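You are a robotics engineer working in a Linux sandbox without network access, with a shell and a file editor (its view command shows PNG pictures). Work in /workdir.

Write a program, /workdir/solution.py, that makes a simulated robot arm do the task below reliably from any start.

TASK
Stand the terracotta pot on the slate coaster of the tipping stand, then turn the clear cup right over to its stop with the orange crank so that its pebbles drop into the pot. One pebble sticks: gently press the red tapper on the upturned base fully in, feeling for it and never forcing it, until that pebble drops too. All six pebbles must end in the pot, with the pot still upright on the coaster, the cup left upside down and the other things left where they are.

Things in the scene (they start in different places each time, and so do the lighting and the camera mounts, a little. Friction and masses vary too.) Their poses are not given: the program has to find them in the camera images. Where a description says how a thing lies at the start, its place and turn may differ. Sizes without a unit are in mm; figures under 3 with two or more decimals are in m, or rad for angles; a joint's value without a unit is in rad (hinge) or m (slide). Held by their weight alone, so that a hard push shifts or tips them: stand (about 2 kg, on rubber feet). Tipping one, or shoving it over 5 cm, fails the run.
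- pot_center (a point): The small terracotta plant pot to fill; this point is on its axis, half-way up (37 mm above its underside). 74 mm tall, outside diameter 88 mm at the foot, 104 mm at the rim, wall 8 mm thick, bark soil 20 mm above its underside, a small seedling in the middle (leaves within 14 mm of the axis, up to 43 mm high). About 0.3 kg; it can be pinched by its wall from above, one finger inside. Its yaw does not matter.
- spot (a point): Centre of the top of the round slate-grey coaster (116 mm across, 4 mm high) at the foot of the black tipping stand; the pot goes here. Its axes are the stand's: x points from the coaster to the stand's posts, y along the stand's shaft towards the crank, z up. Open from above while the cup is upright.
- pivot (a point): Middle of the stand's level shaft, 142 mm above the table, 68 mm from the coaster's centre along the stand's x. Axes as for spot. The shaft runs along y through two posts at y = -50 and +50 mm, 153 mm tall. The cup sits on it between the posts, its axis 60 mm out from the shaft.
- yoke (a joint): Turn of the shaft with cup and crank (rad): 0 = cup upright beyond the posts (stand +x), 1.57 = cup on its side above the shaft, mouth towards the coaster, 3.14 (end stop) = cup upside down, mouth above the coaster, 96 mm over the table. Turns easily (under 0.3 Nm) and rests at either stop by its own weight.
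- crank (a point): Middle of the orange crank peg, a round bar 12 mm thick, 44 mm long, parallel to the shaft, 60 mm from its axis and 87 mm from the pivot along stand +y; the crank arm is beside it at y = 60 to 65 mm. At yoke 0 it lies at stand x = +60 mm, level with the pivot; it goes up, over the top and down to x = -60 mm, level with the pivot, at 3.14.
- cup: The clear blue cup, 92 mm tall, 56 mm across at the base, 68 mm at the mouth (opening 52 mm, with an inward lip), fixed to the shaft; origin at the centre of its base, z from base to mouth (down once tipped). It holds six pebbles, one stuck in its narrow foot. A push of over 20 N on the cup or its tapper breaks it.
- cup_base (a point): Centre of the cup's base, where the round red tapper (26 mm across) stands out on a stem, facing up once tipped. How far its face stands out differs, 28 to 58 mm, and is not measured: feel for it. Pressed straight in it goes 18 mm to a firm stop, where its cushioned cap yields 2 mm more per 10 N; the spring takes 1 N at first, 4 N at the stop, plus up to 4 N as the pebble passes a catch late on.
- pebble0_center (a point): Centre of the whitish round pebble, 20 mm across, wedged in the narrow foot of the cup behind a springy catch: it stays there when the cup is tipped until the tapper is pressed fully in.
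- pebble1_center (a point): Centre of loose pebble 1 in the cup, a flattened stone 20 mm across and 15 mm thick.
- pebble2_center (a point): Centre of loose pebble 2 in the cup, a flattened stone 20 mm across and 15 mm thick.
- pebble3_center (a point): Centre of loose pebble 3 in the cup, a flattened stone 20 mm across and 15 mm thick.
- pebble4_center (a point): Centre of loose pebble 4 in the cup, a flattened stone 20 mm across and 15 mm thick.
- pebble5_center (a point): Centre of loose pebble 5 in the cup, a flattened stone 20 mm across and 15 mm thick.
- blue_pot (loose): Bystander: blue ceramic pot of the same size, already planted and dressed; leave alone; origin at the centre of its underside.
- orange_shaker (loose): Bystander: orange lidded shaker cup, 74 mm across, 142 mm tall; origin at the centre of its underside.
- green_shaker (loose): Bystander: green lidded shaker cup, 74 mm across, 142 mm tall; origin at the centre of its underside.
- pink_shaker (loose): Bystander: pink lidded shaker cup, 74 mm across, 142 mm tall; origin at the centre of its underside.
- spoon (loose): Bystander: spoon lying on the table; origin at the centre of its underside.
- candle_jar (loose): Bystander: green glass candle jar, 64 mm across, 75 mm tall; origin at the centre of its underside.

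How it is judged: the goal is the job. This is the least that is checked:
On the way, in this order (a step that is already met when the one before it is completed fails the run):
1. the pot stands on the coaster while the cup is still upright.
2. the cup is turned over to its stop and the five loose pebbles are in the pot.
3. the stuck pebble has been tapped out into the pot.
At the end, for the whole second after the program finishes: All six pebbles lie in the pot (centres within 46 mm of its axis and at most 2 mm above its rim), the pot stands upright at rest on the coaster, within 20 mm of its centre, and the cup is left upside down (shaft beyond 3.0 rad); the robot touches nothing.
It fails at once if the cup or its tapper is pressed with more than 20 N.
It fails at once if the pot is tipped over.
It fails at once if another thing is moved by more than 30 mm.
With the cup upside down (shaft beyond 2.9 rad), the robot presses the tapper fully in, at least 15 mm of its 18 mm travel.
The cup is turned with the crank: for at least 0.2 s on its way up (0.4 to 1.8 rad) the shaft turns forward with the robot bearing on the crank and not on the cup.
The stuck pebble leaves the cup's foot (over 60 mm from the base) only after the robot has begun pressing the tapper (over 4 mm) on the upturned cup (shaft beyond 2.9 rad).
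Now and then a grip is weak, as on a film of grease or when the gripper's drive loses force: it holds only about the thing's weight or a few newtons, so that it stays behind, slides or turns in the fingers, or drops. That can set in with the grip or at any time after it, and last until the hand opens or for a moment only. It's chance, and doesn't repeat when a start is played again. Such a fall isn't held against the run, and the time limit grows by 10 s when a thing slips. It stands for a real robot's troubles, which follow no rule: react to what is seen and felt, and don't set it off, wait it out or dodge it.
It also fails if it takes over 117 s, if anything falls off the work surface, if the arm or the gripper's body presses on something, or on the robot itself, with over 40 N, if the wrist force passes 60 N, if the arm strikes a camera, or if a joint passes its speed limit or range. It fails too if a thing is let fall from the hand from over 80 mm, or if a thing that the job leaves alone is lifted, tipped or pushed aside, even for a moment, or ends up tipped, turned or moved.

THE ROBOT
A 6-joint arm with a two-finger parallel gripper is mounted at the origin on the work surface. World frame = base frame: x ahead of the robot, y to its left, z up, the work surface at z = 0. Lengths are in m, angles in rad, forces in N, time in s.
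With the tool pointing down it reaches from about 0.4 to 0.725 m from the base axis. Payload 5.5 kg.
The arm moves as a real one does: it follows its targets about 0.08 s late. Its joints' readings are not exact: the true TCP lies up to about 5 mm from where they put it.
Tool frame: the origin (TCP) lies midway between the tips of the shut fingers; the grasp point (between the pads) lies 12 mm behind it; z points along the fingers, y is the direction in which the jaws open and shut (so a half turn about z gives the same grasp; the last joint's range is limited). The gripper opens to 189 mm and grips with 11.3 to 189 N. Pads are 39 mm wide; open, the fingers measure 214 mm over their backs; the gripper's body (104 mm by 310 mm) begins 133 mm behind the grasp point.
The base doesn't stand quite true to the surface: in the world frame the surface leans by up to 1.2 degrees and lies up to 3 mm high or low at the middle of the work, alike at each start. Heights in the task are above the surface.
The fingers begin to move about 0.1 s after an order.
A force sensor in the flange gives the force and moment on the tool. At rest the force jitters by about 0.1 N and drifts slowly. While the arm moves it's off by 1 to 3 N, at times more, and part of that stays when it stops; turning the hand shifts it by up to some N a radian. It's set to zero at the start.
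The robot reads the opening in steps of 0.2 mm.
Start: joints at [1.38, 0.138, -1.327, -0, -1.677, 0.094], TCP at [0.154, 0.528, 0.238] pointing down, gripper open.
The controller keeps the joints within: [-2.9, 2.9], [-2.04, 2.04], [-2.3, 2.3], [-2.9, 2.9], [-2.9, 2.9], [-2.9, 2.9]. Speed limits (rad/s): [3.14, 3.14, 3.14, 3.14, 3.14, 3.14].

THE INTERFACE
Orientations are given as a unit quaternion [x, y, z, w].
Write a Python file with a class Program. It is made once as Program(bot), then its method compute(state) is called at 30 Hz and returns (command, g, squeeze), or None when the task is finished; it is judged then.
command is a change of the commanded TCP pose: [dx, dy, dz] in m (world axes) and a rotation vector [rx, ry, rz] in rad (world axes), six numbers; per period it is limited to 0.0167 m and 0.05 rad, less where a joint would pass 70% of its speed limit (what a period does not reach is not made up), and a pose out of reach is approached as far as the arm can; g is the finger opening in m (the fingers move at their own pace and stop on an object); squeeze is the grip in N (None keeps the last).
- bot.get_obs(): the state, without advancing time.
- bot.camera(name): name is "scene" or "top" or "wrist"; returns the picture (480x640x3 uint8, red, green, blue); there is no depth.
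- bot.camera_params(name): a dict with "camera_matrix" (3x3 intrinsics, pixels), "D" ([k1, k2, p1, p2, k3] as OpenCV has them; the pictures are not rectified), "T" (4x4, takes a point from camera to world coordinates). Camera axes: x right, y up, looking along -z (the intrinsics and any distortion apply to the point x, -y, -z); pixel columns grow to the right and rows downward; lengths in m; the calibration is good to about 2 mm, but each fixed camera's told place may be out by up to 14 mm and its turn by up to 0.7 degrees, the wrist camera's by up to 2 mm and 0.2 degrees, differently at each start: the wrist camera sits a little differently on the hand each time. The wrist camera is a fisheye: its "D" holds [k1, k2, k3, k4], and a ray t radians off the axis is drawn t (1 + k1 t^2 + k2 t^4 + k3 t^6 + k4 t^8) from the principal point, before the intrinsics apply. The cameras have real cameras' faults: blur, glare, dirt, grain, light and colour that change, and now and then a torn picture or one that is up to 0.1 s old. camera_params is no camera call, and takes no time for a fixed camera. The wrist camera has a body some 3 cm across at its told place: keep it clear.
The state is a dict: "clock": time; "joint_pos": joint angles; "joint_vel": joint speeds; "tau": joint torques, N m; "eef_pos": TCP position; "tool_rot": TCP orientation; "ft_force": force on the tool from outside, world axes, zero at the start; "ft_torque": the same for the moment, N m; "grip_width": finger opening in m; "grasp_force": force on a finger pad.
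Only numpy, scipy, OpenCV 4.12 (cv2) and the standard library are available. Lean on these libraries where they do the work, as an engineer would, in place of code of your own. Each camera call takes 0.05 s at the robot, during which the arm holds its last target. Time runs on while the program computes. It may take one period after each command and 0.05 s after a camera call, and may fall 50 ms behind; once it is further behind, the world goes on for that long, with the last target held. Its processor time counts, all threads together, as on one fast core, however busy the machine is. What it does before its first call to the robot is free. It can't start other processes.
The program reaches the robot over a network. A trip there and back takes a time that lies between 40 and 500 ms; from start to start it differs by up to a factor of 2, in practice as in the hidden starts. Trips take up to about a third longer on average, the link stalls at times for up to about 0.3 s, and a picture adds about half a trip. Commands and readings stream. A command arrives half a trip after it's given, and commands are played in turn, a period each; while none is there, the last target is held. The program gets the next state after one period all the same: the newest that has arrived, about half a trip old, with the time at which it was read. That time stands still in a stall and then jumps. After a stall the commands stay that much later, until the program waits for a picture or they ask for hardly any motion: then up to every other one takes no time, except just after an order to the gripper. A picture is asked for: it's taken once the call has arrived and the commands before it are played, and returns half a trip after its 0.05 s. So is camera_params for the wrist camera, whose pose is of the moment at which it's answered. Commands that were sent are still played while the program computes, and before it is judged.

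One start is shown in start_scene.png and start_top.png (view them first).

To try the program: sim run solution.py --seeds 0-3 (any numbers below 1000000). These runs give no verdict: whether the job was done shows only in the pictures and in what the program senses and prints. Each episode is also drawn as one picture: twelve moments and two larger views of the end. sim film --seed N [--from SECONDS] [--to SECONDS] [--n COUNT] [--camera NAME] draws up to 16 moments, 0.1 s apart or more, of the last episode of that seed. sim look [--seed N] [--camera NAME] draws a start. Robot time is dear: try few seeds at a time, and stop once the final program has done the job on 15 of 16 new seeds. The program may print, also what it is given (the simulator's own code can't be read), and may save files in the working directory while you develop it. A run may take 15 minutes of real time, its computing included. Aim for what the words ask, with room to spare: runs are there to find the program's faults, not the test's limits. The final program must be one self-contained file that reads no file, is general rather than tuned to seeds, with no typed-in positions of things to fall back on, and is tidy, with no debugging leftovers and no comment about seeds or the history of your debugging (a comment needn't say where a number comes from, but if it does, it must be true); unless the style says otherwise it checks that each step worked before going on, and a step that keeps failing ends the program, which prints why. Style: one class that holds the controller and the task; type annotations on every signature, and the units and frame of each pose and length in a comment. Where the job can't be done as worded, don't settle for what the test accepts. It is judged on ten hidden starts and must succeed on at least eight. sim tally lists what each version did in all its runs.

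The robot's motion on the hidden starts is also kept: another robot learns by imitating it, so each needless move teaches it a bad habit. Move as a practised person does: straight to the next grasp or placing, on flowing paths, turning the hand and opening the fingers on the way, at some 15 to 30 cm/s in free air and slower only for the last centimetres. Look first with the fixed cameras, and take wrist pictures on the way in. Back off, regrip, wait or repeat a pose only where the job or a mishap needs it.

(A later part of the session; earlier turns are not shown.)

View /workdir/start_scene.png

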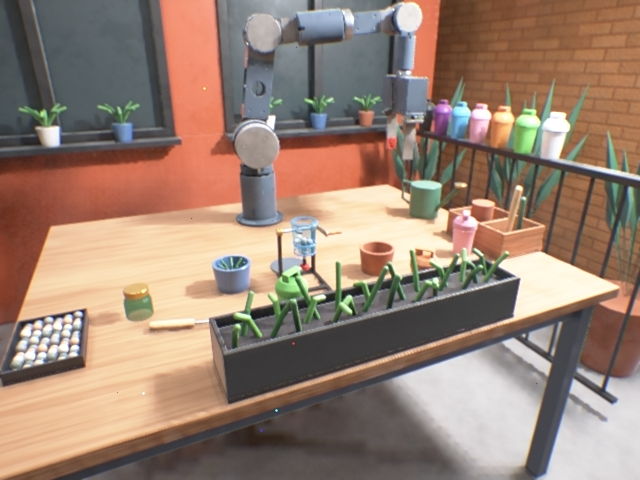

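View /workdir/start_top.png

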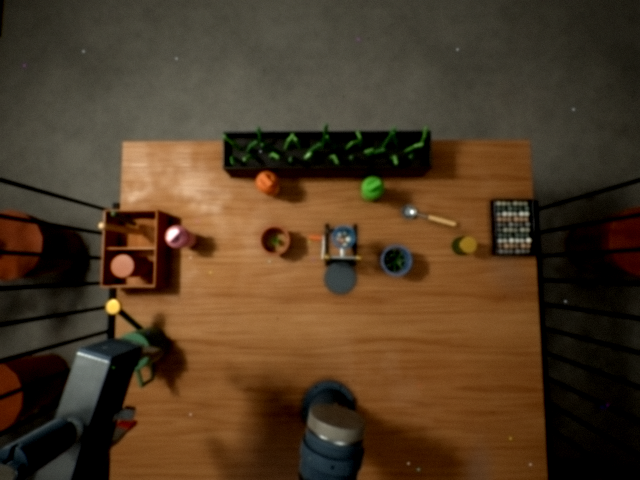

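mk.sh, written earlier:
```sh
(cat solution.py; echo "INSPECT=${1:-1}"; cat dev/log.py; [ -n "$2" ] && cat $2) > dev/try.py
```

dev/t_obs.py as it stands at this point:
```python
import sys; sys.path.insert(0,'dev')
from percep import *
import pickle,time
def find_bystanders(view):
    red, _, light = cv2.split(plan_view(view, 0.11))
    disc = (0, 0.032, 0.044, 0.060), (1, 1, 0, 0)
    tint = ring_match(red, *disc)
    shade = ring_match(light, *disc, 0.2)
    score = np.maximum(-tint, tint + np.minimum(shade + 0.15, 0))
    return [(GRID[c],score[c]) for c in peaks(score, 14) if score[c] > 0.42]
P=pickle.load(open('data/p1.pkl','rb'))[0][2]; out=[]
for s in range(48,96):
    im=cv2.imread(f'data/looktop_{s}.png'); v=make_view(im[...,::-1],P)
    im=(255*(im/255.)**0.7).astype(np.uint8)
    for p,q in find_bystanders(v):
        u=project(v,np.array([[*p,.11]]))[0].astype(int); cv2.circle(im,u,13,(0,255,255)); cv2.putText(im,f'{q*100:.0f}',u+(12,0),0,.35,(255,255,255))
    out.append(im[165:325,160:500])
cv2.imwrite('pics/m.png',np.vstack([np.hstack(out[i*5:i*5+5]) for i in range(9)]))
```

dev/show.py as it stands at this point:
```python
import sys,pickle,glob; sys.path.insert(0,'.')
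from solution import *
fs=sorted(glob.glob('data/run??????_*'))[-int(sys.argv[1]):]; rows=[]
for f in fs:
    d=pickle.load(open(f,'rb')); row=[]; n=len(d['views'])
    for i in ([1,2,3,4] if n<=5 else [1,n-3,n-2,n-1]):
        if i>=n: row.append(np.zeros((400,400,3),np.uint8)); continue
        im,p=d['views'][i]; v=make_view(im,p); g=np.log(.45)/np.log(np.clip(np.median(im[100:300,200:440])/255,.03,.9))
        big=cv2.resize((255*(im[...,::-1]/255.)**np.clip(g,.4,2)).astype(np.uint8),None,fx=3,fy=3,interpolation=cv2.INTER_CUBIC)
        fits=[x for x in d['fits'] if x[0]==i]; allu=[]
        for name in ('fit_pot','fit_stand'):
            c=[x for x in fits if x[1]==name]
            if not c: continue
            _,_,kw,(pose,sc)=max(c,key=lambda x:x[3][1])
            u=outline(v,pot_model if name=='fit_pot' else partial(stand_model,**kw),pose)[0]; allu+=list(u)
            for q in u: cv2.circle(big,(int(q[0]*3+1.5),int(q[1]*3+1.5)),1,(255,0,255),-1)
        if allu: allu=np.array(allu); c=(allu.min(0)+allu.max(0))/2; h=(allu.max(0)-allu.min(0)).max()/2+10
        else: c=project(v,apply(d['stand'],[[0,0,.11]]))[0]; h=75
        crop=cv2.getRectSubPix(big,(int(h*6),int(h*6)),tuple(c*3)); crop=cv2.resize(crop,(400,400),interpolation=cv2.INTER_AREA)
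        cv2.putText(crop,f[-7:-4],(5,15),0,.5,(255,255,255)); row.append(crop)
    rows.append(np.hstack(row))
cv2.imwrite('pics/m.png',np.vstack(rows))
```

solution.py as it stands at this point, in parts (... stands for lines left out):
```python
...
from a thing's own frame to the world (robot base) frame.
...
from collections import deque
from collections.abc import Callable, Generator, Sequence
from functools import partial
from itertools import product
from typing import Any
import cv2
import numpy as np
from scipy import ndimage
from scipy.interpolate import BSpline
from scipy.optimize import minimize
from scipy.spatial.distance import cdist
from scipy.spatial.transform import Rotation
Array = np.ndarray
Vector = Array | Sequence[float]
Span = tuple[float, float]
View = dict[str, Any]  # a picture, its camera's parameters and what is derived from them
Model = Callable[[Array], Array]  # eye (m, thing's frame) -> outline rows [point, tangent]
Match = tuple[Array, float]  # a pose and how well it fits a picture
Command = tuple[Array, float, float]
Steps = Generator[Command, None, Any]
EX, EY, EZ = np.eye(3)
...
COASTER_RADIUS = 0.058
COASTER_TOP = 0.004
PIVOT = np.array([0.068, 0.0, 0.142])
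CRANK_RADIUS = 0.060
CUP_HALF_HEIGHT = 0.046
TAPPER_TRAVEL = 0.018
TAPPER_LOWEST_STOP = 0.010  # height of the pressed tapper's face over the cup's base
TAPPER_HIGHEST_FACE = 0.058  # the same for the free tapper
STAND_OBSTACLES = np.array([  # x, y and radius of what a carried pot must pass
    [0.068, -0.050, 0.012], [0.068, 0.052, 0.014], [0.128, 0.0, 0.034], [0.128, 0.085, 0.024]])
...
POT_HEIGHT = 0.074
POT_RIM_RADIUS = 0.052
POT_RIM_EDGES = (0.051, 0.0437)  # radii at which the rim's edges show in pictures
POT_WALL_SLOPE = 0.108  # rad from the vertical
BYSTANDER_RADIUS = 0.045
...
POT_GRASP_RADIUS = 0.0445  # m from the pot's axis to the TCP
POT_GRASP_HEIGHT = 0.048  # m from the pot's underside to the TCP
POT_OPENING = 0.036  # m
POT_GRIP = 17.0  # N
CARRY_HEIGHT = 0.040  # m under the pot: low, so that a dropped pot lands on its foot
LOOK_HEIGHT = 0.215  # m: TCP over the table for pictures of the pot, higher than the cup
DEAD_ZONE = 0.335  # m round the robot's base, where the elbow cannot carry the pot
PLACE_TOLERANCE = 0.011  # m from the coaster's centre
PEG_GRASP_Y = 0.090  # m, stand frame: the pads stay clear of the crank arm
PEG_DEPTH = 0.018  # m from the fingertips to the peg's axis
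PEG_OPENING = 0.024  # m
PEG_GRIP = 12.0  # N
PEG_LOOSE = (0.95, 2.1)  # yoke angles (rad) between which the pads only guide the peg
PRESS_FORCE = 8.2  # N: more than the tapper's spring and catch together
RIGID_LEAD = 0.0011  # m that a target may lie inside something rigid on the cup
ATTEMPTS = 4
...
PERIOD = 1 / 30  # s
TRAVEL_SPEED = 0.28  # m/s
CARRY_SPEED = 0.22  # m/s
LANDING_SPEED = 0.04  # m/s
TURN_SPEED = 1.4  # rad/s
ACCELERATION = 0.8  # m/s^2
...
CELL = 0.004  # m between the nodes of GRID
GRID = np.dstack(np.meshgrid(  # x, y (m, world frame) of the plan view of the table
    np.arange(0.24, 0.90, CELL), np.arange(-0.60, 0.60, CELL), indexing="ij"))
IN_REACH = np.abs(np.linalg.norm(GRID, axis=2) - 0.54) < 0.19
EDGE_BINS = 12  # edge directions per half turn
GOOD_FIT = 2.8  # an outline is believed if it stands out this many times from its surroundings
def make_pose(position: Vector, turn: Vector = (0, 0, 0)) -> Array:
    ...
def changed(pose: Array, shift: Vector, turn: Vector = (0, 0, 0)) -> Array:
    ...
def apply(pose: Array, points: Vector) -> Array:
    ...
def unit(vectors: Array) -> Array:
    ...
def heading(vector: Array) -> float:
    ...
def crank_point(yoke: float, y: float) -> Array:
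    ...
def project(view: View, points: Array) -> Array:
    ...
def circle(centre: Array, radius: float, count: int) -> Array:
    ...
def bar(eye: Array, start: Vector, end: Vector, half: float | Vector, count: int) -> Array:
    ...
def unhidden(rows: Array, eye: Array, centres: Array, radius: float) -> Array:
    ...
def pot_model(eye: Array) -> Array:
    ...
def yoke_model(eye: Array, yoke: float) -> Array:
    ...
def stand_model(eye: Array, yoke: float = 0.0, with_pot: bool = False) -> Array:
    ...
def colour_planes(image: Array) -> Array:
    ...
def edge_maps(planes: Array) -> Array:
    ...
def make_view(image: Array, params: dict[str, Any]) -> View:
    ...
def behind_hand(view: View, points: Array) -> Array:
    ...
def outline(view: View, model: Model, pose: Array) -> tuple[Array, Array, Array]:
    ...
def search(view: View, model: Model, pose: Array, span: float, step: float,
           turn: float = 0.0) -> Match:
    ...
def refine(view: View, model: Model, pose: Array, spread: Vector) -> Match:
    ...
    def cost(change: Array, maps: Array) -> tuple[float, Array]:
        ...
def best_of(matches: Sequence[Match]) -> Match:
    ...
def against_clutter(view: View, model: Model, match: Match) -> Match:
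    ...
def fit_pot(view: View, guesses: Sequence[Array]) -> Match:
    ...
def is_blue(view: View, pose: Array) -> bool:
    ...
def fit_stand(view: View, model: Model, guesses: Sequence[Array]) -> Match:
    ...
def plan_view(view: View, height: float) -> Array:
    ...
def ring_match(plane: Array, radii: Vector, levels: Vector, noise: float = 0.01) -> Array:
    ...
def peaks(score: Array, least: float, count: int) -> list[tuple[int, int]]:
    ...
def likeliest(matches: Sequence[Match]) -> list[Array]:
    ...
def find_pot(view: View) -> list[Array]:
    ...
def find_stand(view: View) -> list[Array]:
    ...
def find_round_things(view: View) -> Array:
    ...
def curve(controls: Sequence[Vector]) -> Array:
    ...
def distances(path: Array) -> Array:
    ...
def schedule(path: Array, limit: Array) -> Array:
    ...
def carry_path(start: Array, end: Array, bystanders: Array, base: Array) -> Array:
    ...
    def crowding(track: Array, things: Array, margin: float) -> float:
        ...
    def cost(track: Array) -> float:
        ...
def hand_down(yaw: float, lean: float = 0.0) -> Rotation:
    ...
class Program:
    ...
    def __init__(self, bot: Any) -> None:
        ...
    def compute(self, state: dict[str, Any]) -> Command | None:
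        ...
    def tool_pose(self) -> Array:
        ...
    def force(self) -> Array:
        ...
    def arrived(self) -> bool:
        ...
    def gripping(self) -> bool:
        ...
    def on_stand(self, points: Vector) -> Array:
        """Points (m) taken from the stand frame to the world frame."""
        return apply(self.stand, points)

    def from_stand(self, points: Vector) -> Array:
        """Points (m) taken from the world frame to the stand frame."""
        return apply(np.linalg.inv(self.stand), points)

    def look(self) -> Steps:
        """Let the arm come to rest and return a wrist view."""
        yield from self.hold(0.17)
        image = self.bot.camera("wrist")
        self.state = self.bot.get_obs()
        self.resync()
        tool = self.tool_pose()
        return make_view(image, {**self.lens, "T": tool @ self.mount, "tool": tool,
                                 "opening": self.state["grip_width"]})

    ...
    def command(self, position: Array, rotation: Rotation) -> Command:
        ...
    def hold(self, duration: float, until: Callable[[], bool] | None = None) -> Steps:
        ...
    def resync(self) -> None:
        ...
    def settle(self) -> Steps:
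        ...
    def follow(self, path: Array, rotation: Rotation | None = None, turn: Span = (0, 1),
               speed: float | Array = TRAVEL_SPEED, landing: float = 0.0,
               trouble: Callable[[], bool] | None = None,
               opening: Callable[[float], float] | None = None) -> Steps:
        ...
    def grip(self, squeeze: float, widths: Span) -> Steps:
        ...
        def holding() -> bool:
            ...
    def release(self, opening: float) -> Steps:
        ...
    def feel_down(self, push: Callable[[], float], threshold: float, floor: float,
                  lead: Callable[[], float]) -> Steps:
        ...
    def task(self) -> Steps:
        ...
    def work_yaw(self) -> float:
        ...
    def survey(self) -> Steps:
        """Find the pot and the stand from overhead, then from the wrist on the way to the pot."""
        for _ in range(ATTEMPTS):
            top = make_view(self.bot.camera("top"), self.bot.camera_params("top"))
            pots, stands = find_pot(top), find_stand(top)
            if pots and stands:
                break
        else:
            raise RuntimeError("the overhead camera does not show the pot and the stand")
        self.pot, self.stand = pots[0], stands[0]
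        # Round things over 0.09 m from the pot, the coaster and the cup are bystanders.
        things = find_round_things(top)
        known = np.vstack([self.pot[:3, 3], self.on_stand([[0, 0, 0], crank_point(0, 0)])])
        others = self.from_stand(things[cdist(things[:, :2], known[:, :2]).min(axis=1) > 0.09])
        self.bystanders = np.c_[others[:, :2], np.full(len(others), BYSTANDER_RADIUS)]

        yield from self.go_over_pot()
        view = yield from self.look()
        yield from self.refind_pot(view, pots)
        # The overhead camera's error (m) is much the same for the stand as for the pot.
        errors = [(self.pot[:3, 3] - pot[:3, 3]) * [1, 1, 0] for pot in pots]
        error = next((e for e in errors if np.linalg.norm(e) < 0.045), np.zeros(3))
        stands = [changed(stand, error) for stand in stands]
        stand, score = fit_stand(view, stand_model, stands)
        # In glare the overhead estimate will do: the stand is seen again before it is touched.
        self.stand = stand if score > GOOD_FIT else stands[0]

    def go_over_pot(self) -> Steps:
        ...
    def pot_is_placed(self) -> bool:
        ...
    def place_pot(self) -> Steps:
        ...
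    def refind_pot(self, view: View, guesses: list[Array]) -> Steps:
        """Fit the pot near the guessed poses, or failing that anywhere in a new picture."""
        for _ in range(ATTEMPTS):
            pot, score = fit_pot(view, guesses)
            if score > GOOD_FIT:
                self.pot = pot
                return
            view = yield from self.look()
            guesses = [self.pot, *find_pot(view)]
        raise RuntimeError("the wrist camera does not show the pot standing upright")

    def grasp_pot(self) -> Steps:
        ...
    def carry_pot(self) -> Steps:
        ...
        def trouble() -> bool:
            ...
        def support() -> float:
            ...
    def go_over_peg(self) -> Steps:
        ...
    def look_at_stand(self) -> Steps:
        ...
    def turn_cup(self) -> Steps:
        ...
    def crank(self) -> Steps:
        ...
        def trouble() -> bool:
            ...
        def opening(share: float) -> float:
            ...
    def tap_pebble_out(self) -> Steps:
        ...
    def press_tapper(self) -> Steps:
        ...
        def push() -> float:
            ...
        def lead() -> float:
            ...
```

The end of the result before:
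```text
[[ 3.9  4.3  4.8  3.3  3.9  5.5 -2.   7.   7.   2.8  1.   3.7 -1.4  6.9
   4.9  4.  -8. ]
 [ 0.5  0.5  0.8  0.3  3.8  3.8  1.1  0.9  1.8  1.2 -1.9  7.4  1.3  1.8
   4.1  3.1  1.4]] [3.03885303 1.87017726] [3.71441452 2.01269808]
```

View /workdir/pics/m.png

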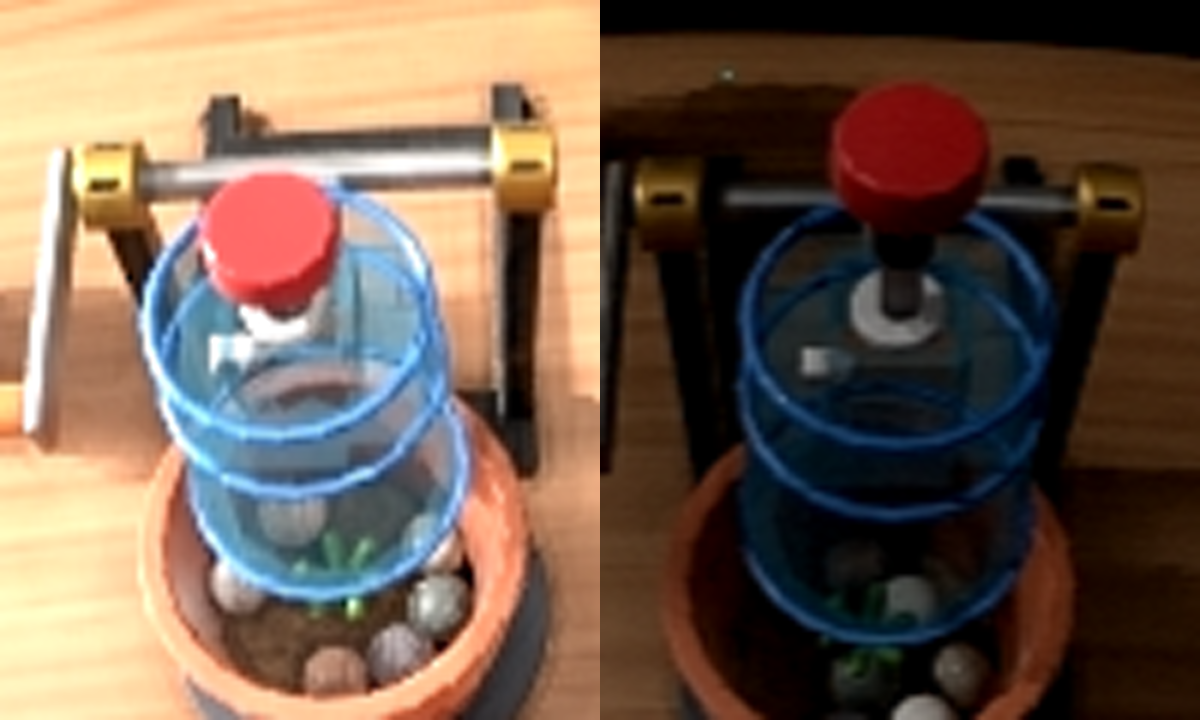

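```bash
cd /workdir; python3 - <<'E'
s=open('solution.py').read()
def rep(a,b):
    global s
    assert s.count(a)==1,a
    s=s.replace(a,b)
rep("""        self.stand = stand if score > GOOD_FIT else stands[0]
""","""        self.stand = stand if score > GOOD_FIT else stands[0]
        self.pot = self.grounded(self.pot, view)
""")
rep("""                self.pot = pot
                return""","""                self.pot = self.grounded(pot, view)
                return""")
rep("""    def look(self)""",'''    def grounded(self, pot: Array, view: View) -> Array:
        """The pot's pose slid along the line of sight until it stands on the stand's plane.

        The stand gives the table's height and lean better than the rim's size does.
        """
        eye = self.from_stand(view["T"][:3, 3])  # m, stand frame, as is rim
        rim = self.from_stand(pot[:3, 3]) + POT_HEIGHT * EZ
        height = POT_HEIGHT + COASTER_TOP * (np.linalg.norm(rim[:2]) < COASTER_RADIUS)
        rim = eye + (rim - eye) * (height - eye[2]) / (rim[2] - eye[2])
        return make_pose(self.on_stand(rim - POT_HEIGHT * EZ))

    def look(self)''')
open('solution.py','w').write(s)
E
awk 'length>100' solution.py; python3 - <<'E'
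import ast,re
src=open('/workdir/solution.py').read(); t=ast.parse(src)
for n in ast.walk(t):
    if isinstance(n,ast.FunctionDef):
        if n.returns is None or any(a.annotation is None and a.arg!='self' for a in n.args.args): print('unannotated',n.name)
        if len(re.findall(r'\b'+n.name+r'\b',src))<2: print('unused',n.name)
for c in set(re.findall(r'^([A-Z_]+) =',src,re.M)):
    if len(re.findall(r'\b'+c+r'\b',src))<2: print('unused',c)
E
sim run solution.py --seeds 1000-1007
```

```text
unused __init__
unused compute
seed 1000: ran (27.63 s, 0.61 s of it while the program computed)
  peaks (forces smoothed over 0.04 s; joint_speed as a share of its limit): {'wrist_N': 11.64, 'joint_speed': 0.42}
  printed:
    Done: the pot is on the coaster, the cup is turned and the tapper was pressed home.
seed 1001: ran (24.06 s, 0.65 s of it while the program computed)
  peaks (forces smoothed over 0.04 s; joint_speed as a share of its limit): {'wrist_N': 12.41, 'joint_speed': 0.5}
  printed:
    Done: the pot is on the coaster, the cup is turned and the tapper was pressed home.
seed 1002: ran (28.65 s, 0.66 s of it while the program computed)
  peaks (forces smoothed over 0.04 s; joint_speed as a share of its limit): {'wrist_N': 16.11, 'joint_speed': 0.33}
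  printed:
    Done: the pot is on the coaster, the cup is turned and the tapper was pressed home.
seed 1003: ran (34.5 s, 0.78 s of it while the program computed)
  peaks (forces smoothed over 0.04 s; joint_speed as a share of its limit): {'wrist_N': 13.02, 'joint_speed': 0.5}
  printed:
    The pot slipped; looking for it again.
    Done: the pot is on the coaster, the cup is turned and the tapper was pressed home.
seed 1004: ran (29.37 s, 0.83 s of it while the program computed)
  peaks (forces smoothed over 0.04 s; joint_speed as a share of its limit): {'wrist_N': 12.62, 'joint_speed': 0.44}
  printed:
    Done: the pot is on the coaster, the cup is turned and the tapper was pressed home.
seed 1005: ran (26.99 s, 0.68 s of it while the program computed)
  peaks (forces smoothed over 0.04 s; joint_speed as a share of its limit): {'wrist_N': 9.54, 'joint_speed': 0.5}
  printed:
    Done: the pot is on the coaster, the cup is turned and the tapper was pressed home.
seed 1006: ran (24.42 s, 0.63 s of it while the program computed)
  peaks (forces smoothed over 0.04 s; joint_speed as a share of its limit): {'wrist_N': 13.84, 'joint_speed': 0.5}
  printed:
    Done: the pot is on the coaster, the cup is turned and the tapper was pressed home.
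seed 1007: ran (26.95 s, 0.62 s of it while the program computed)
  peaks (forces smoothed over 0.04 s; joint_speed as a share of its limit): {'wrist_N': 15.45, 'joint_speed': 0.45}
  printed:
    Done: the pot is on the coaster, the cup is turned and the tapper was pressed home.
seed 1000 drawn, picture: /workdir/pics/film_36_1000.png
seed 1001 drawn, picture: /workdir/pics/film_36_1001.png
seed 1002 drawn, picture: /workdir/pics/film_36_1002.png
seed 1003 drawn, picture: /workdir/pics/film_36_1003.png
seed 1004 drawn, picture: /workdir/pics/film_36_1004.png
seed 1005 drawn, picture: /workdir/pics/film_36_1005.png
seed 1006 drawn, picture: /workdir/pics/film_36_1006.png
seed 1007 drawn, picture: /workdir/pics/film_36_1007.png
8 run
```

View /workdir/pics/film_36_1003.png

```bash
cd /workdir; cat > dev/ends.py <<'E'
import sys,glob,cv2,numpy as np
out=[]
for s in range(int(sys.argv[1]),int(sys.argv[2])+1):
    m=cv2.imread(sorted(glob.glob(f'pics/film_*_{s}.png'))[-1]); w=m[830:960,190:380]; w=(255*(w/255.)**.75).astype(np.uint8)
    w=cv2.resize(w,None,fx=4,fy=4,interpolation=cv2.INTER_CUBIC)[:,130:660]; cv2.putText(w,str(s),(5,20),0,.7,(255,255,255)); out.append(w)
cv2.imwrite('pics/m.png',np.vstack([np.hstack(out[i:i+4]) for i in range(0,len(out),4)]))
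E
python3 dev/ends.py 1000 1007
```

View /workdir/pics/m.png

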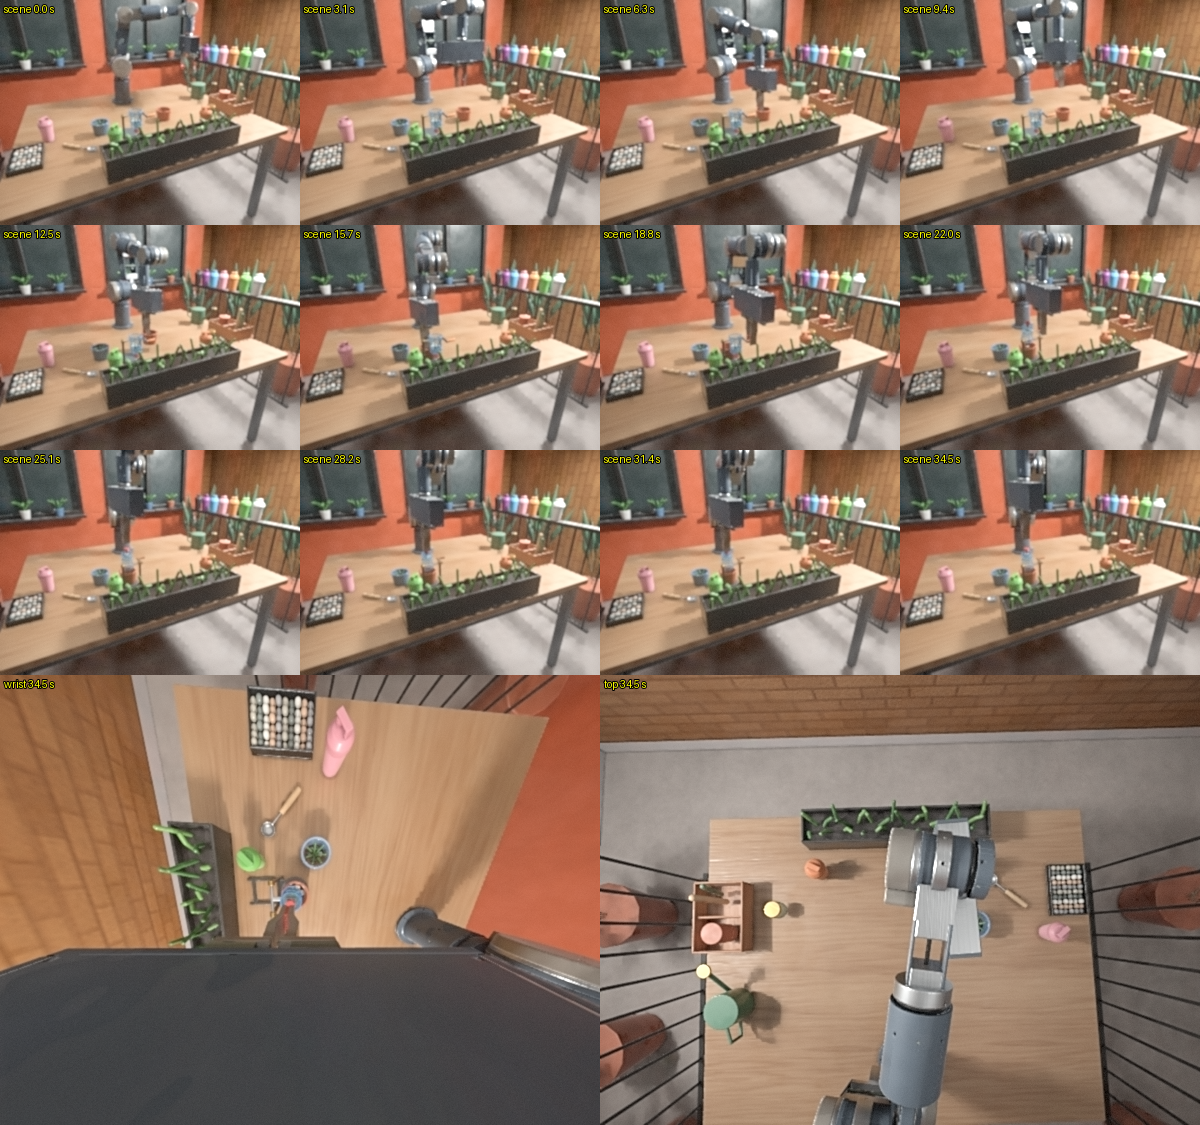

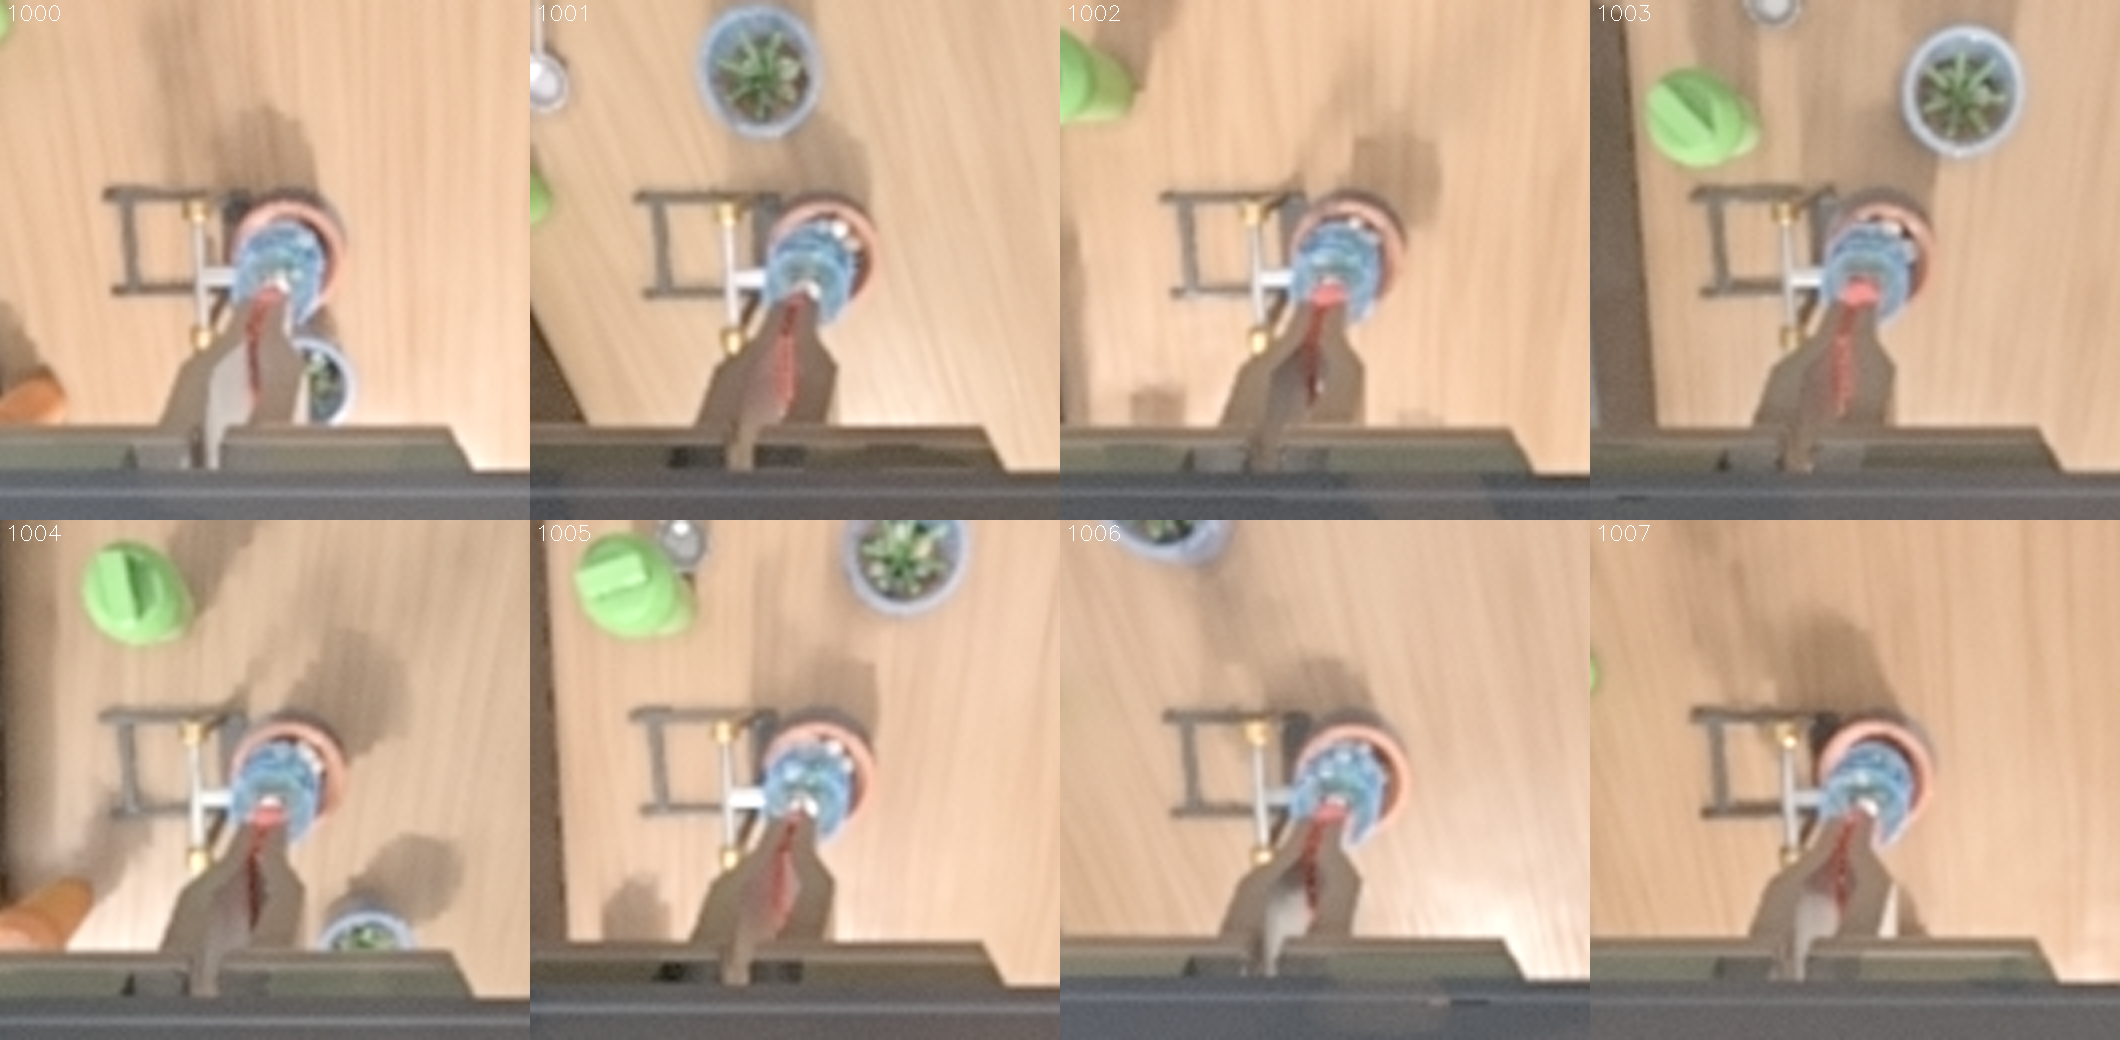

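```bash
cd /workdir; sim film --seed 1003 --from 5.2 --to 8.2 --n 12 --camera scene; sim run solution.py --seeds 1008-1015 | grep -v drawn; python3 dev/ends.py 1008 1015; cp $(ls -t pics/part_*_1003.png | head -1) pics/m2.png; sim tally | tail -5
```

View /workdir/pics/m.png

View /workdir/pics/m2.png

```text
picture: /workdir/pics/part_1_1003.png
seed 1008: ran (25.27 s, 0.65 s of it while the program computed)
  peaks (forces smoothed over 0.04 s; joint_speed as a share of its limit): {'wrist_N': 10.93, 'joint_speed': 0.35}
  printed:
    Done: the pot is on the coaster, the cup is turned and the tapper was pressed home.
seed 1009: ran (26.88 s, 0.66 s of it while the program computed)
  peaks (forces smoothed over 0.04 s; joint_speed as a share of its limit): {'wrist_N': 11.34, 'joint_speed': 0.44}
  printed:
    Done: the pot is on the coaster, the cup is turned and the tapper was pressed home.
seed 1010: ran (24.45 s, 0.63 s of it while the program computed)
  peaks (forces smoothed over 0.04 s; joint_speed as a share of its limit): {'wrist_N': 22.45, 'joint_speed': 0.34}
  printed:
    Done: the pot is on the coaster, the cup is turned and the tapper was pressed home.
seed 1011: ran (28.91 s, 0.64 s of it while the program computed)
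  peaks (forces smoothed over 0.04 s; joint_speed as a share of its limit): {'wrist_N': 13.35, 'joint_speed': 0.48}
  printed:
    Done: the pot is on the coaster, the cup is turned and the tapper was pressed home.
seed 1012: ran (29.56 s, 0.68 s of it while the program computed)
  peaks (forces smoothed over 0.04 s; joint_speed as a share of its limit): {'wrist_N': 13.18, 'joint_speed': 0.5}
  printed:
    Done: the pot is on the coaster, the cup is turned and the tapper was pressed home.
seed 1013: ran (27.28 s, 0.71 s of it while the program computed)
  peaks (forces smoothed over 0.04 s; joint_speed as a share of its limit): {'wrist_N': 10.34, 'joint_speed': 0.41}
  printed:
    Done: the pot is on the coaster, the cup is turned and the tapper was pressed home.
seed 1014: ran (32.18 s, 0.77 s of it while the program computed)
  peaks (forces smoothed over 0.04 s; joint_speed as a share of its limit): {'wrist_N': 12.38, 'joint_speed': 0.42}
  printed:
    The pot slipped; looking for it again.
    Done: the pot is on the coaster, the cup is turned and the tapper was pressed home.
seed 1015: ran (25.56 s, 0.68 s of it while the program computed)
  peaks (forces smoothed over 0.04 s; joint_speed as a share of its limit): {'wrist_N': 12.58, 'joint_speed': 0.5}
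  printed:
    Done: the pot is on the coaster, the cup is turned and the tapper was pressed home.
8 run
version 8, dev/try.py: 3 runs, on seeds 12,14-15; peak wrist force 34 N, highest fall 104 mm, largest shift of a thing to be left alone 0 mm
version 9, dev/try.py: 6 runs, on seeds 8,11,54,67,69,72; peak wrist force 21 N, highest fall 126 mm, largest shift of a thing to be left alone 0 mm
version 10, dev/try.py: 3 runs, on seeds 49,54,87; peak wrist force 21 N, highest fall 129 mm, largest shift of a thing to be left alone 0 mm
version 11, dev/try.py: 2 runs, on seeds 49,87; peak wrist force 17 N, highest fall 125 mm, largest shift of a thing to be left alone 0 mm
version 12, solution.py as it stands: 16 runs, on seeds 1000-1015; peak wrist force 22 N, highest fall 123 mm, largest shift of a thing to be left alone 0 mm
```

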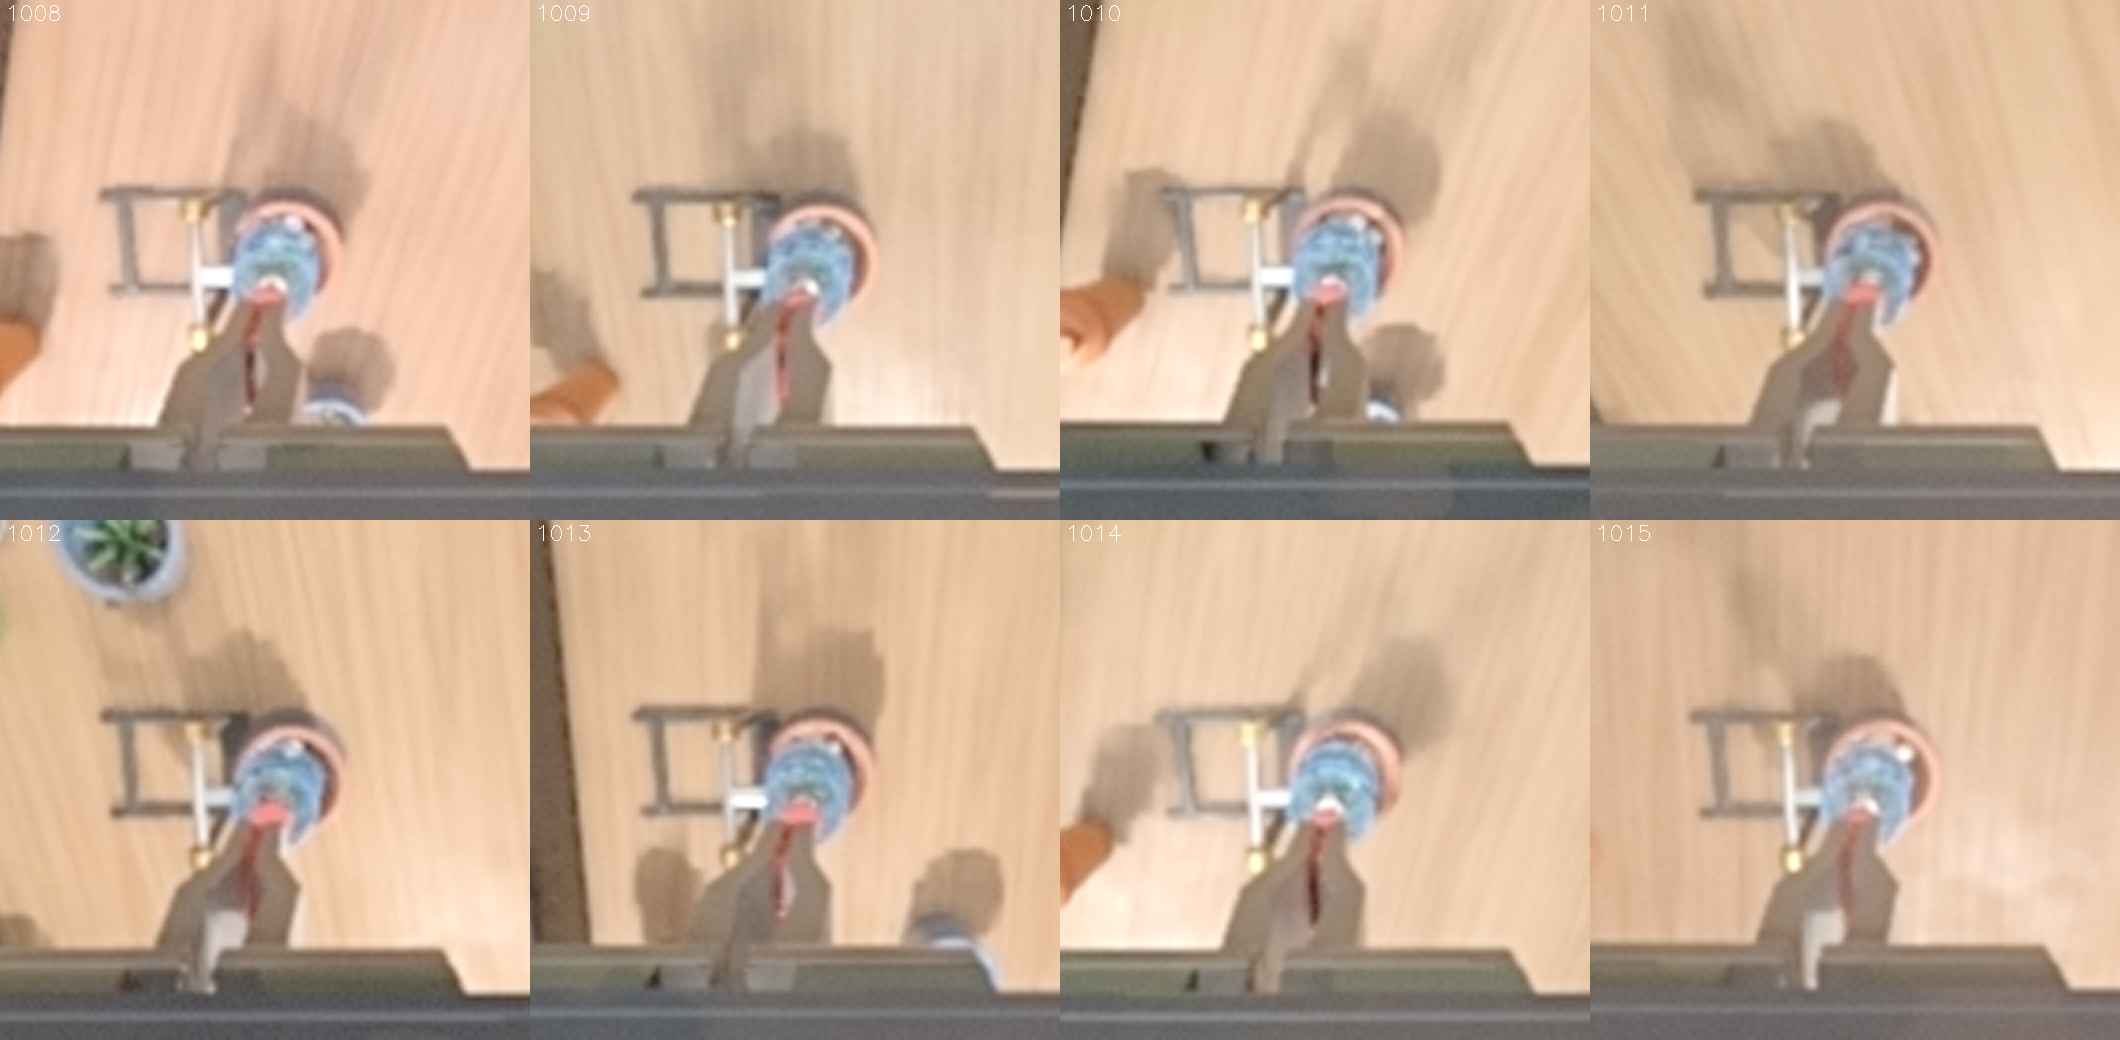

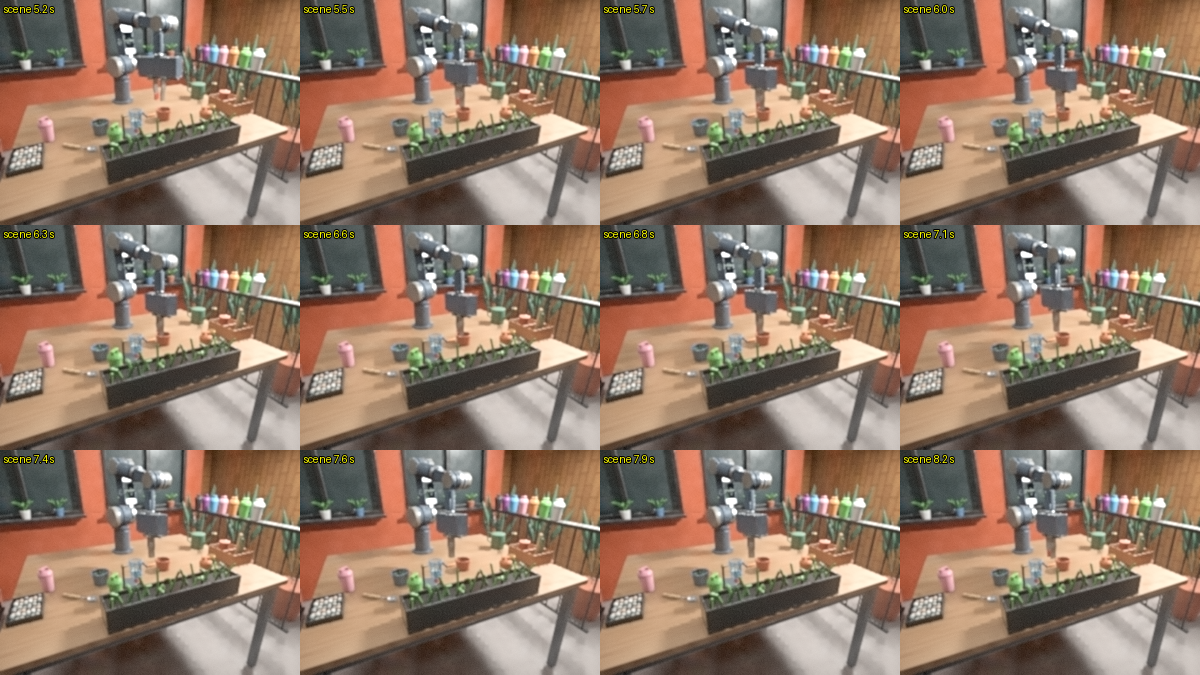

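```bash
cd /workdir; sh dev/mk.sh 1; sim run dev/try.py --seeds 1010 | grep -v drawn; sed -i 's/\[\[0,0,.11\]\]))\[0\]; h=75/[[0,0,.04]]))[0]; h=60/' dev/show.py; python3 dev/show.py 1; sim tally | cut -c1-170; grep -niE "seed|debug|open\(|pickle" solution.py; wc -l solution.py
```

View /workdir/pics/m.png

```text
seed 1010: ran (34.55 s, 0.59 s of it while the program computed)
  peaks (forces smoothed over 0.04 s; joint_speed as a share of its limit): {'wrist_N': 20.53, 'joint_speed': 0.34}
  printed:
         fit_pot [ 0.489  -0.1234 -0.002 ]  4.79
         fit_stand [ 0.5278  0.0485 -0.0024] [ 0.3158 -0.0152  0.0071] 4.63
         feel time 0.0
    5.9-7.2 carry_pot False dF max [6.2 8.2 8.8]
    The pot slipped; looking for it again.
         fit_pot [ 0.4939 -0.1209 -0.0028]  4.87
         feel time 0.9
    10.8-13.9 carry_pot True dF max [5.  8.  9.9]
         fit_stand [0.5265 0.0479 0.0033] [ 0.3149 -0.0154  0.0052] 4.11
         fit_pot [0.5263 0.0472 0.0036]  4.33
    15.9-20.3 crank None dF max [14.2  6.5 10.3]
         fit_stand [0.5266 0.0508 0.0039] [ 0.3054 -0.0216  0.0126] 4.44
         pad peak N 8.8
    21.7-27.9 press_tapper True dF max [5.  3.4 8.1]
    Done: the pot is on the coaster, the cup is turned and the tapper was pressed home.
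    end 27.9 pot off [-0.0002 -0.0033  0.0035]
    data/run220532_0b6.pkl
1 run
versions 1-1: 1 runs
version 2, dev/p1.py: 1 runs, on seeds 0; peak wrist force 3 N, highest fall 0 mm, largest shift of a thing to be left alone 0 mm
version 3, dev/try.py: 1 runs, on seeds 4; peak wrist force 45 N, highest fall 108 mm, largest shift of a thing to be left alone 0 mm
version 4, dev/try.py: 1 runs, on seeds 4; peak wrist force 46 N, highest fall 108 mm, largest shift of a thing to be left alone 0 mm
version 5, dev/try.py: 3 runs, on seeds 0-2; peak wrist force 27 N, highest fall 109 mm, largest shift of a thing to be left alone 0 mm
version 6, dev/try.py: 4 runs, on seeds 19,28,33,80; peak wrist force 18 N, highest fall 105 mm, largest shift of a thing to be left alone 0 mm
version 7, dev/try.py: 3 runs, on seeds 7,10,16; peak wrist force 28 N, highest fall 145 mm, largest shift of a thing to be left alone 0 mm
version 8, dev/try.py: 3 runs, on seeds 12,14-15; peak wrist force 34 N, highest fall 104 mm, largest shift of a thing to be left alone 0 mm
version 9, dev/try.py: 6 runs, on seeds 8,11,54,67,69,72; peak wrist force 21 N, highest fall 126 mm, largest shift of a thing to be left alone 0 mm
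version 10, dev/try.py: 3 runs, on seeds 49,54,87; peak wrist force 21 N, highest fall 129 mm, largest shift of a thing to be left alone 0 mm
version 11, dev/try.py: 2 runs, on seeds 49,87; peak wrist force 17 N, highest fall 125 mm, largest shift of a thing to be left alone 0 mm
version 12, solution.py as it stands: 16 runs, on seeds 1000-1015; peak wrist force 22 N, highest fall 123 mm, largest shift of a thing to be left alone 0 mm
version 13, dev/try.py: 1 runs, on seeds 1010; peak wrist force 20 N, highest fall 87 mm, largest shift of a thing to be left alone 0 mm
876 solution.py
```

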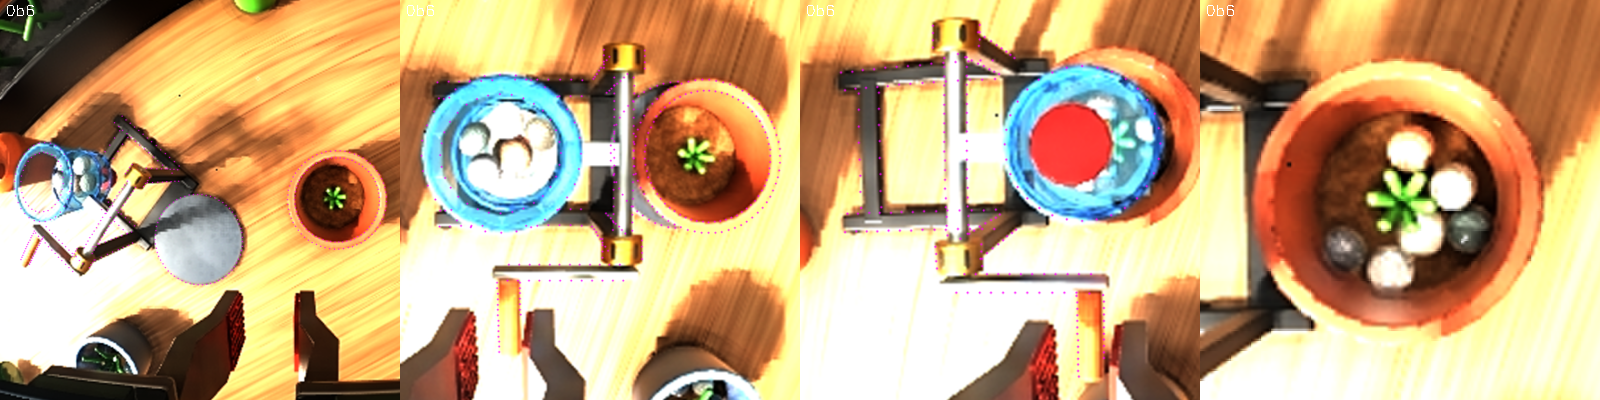

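```bash
cd /workdir; python3 - <<'E'
import pickle,numpy as np
d=pickle.load(open('data/run220532_0b6.pkl','rb')); r=d['rows']; M=d['marks']+[(99,'')]
for (a,n),(b,_) in zip(M,M[1:]):
    x=r[(r[:,0]>=a)&(r[:,0]<b)]
    if len(x): print(f'{a:5.1f} {n:13s}',np.ptp(x[:,7:10],axis=0).round(1))
E
python3 -m py_compile solution.py && echo ok; rm -rf __pycache__
```

```text
  3.9 grasp_pot     [3.6 7.4 6.2]
  5.5 grip          [3.8 1.4 2. ]
  5.9 carry_pot     [ 7.2 11.6 10. ]
  7.2 release       [ 2.9  4.2 10.8]
  9.0 grasp_pot     [ 4.2  2.1 10.3]
 10.3 grip          [0.9 1.4 2.1]
 10.8 carry_pot     [ 8.  12.4 14.8]
 12.9 feel_down     [1.4 0.8 2.5]
 13.7 release       [5.7 4.7 8.3]
 15.9 crank         [3.3 2.3 9. ]
 16.8 grip          [20.5 11.4 15.3]
 20.3 release       [ 6.7  7.3 26. ]
 21.7 press_tapper  [3.6 5.2 7.3]
 23.3 feel_down     [ 5.4  4.4 11.6]
 27.9 end           [14.8 12.1 16.3]
ok
```

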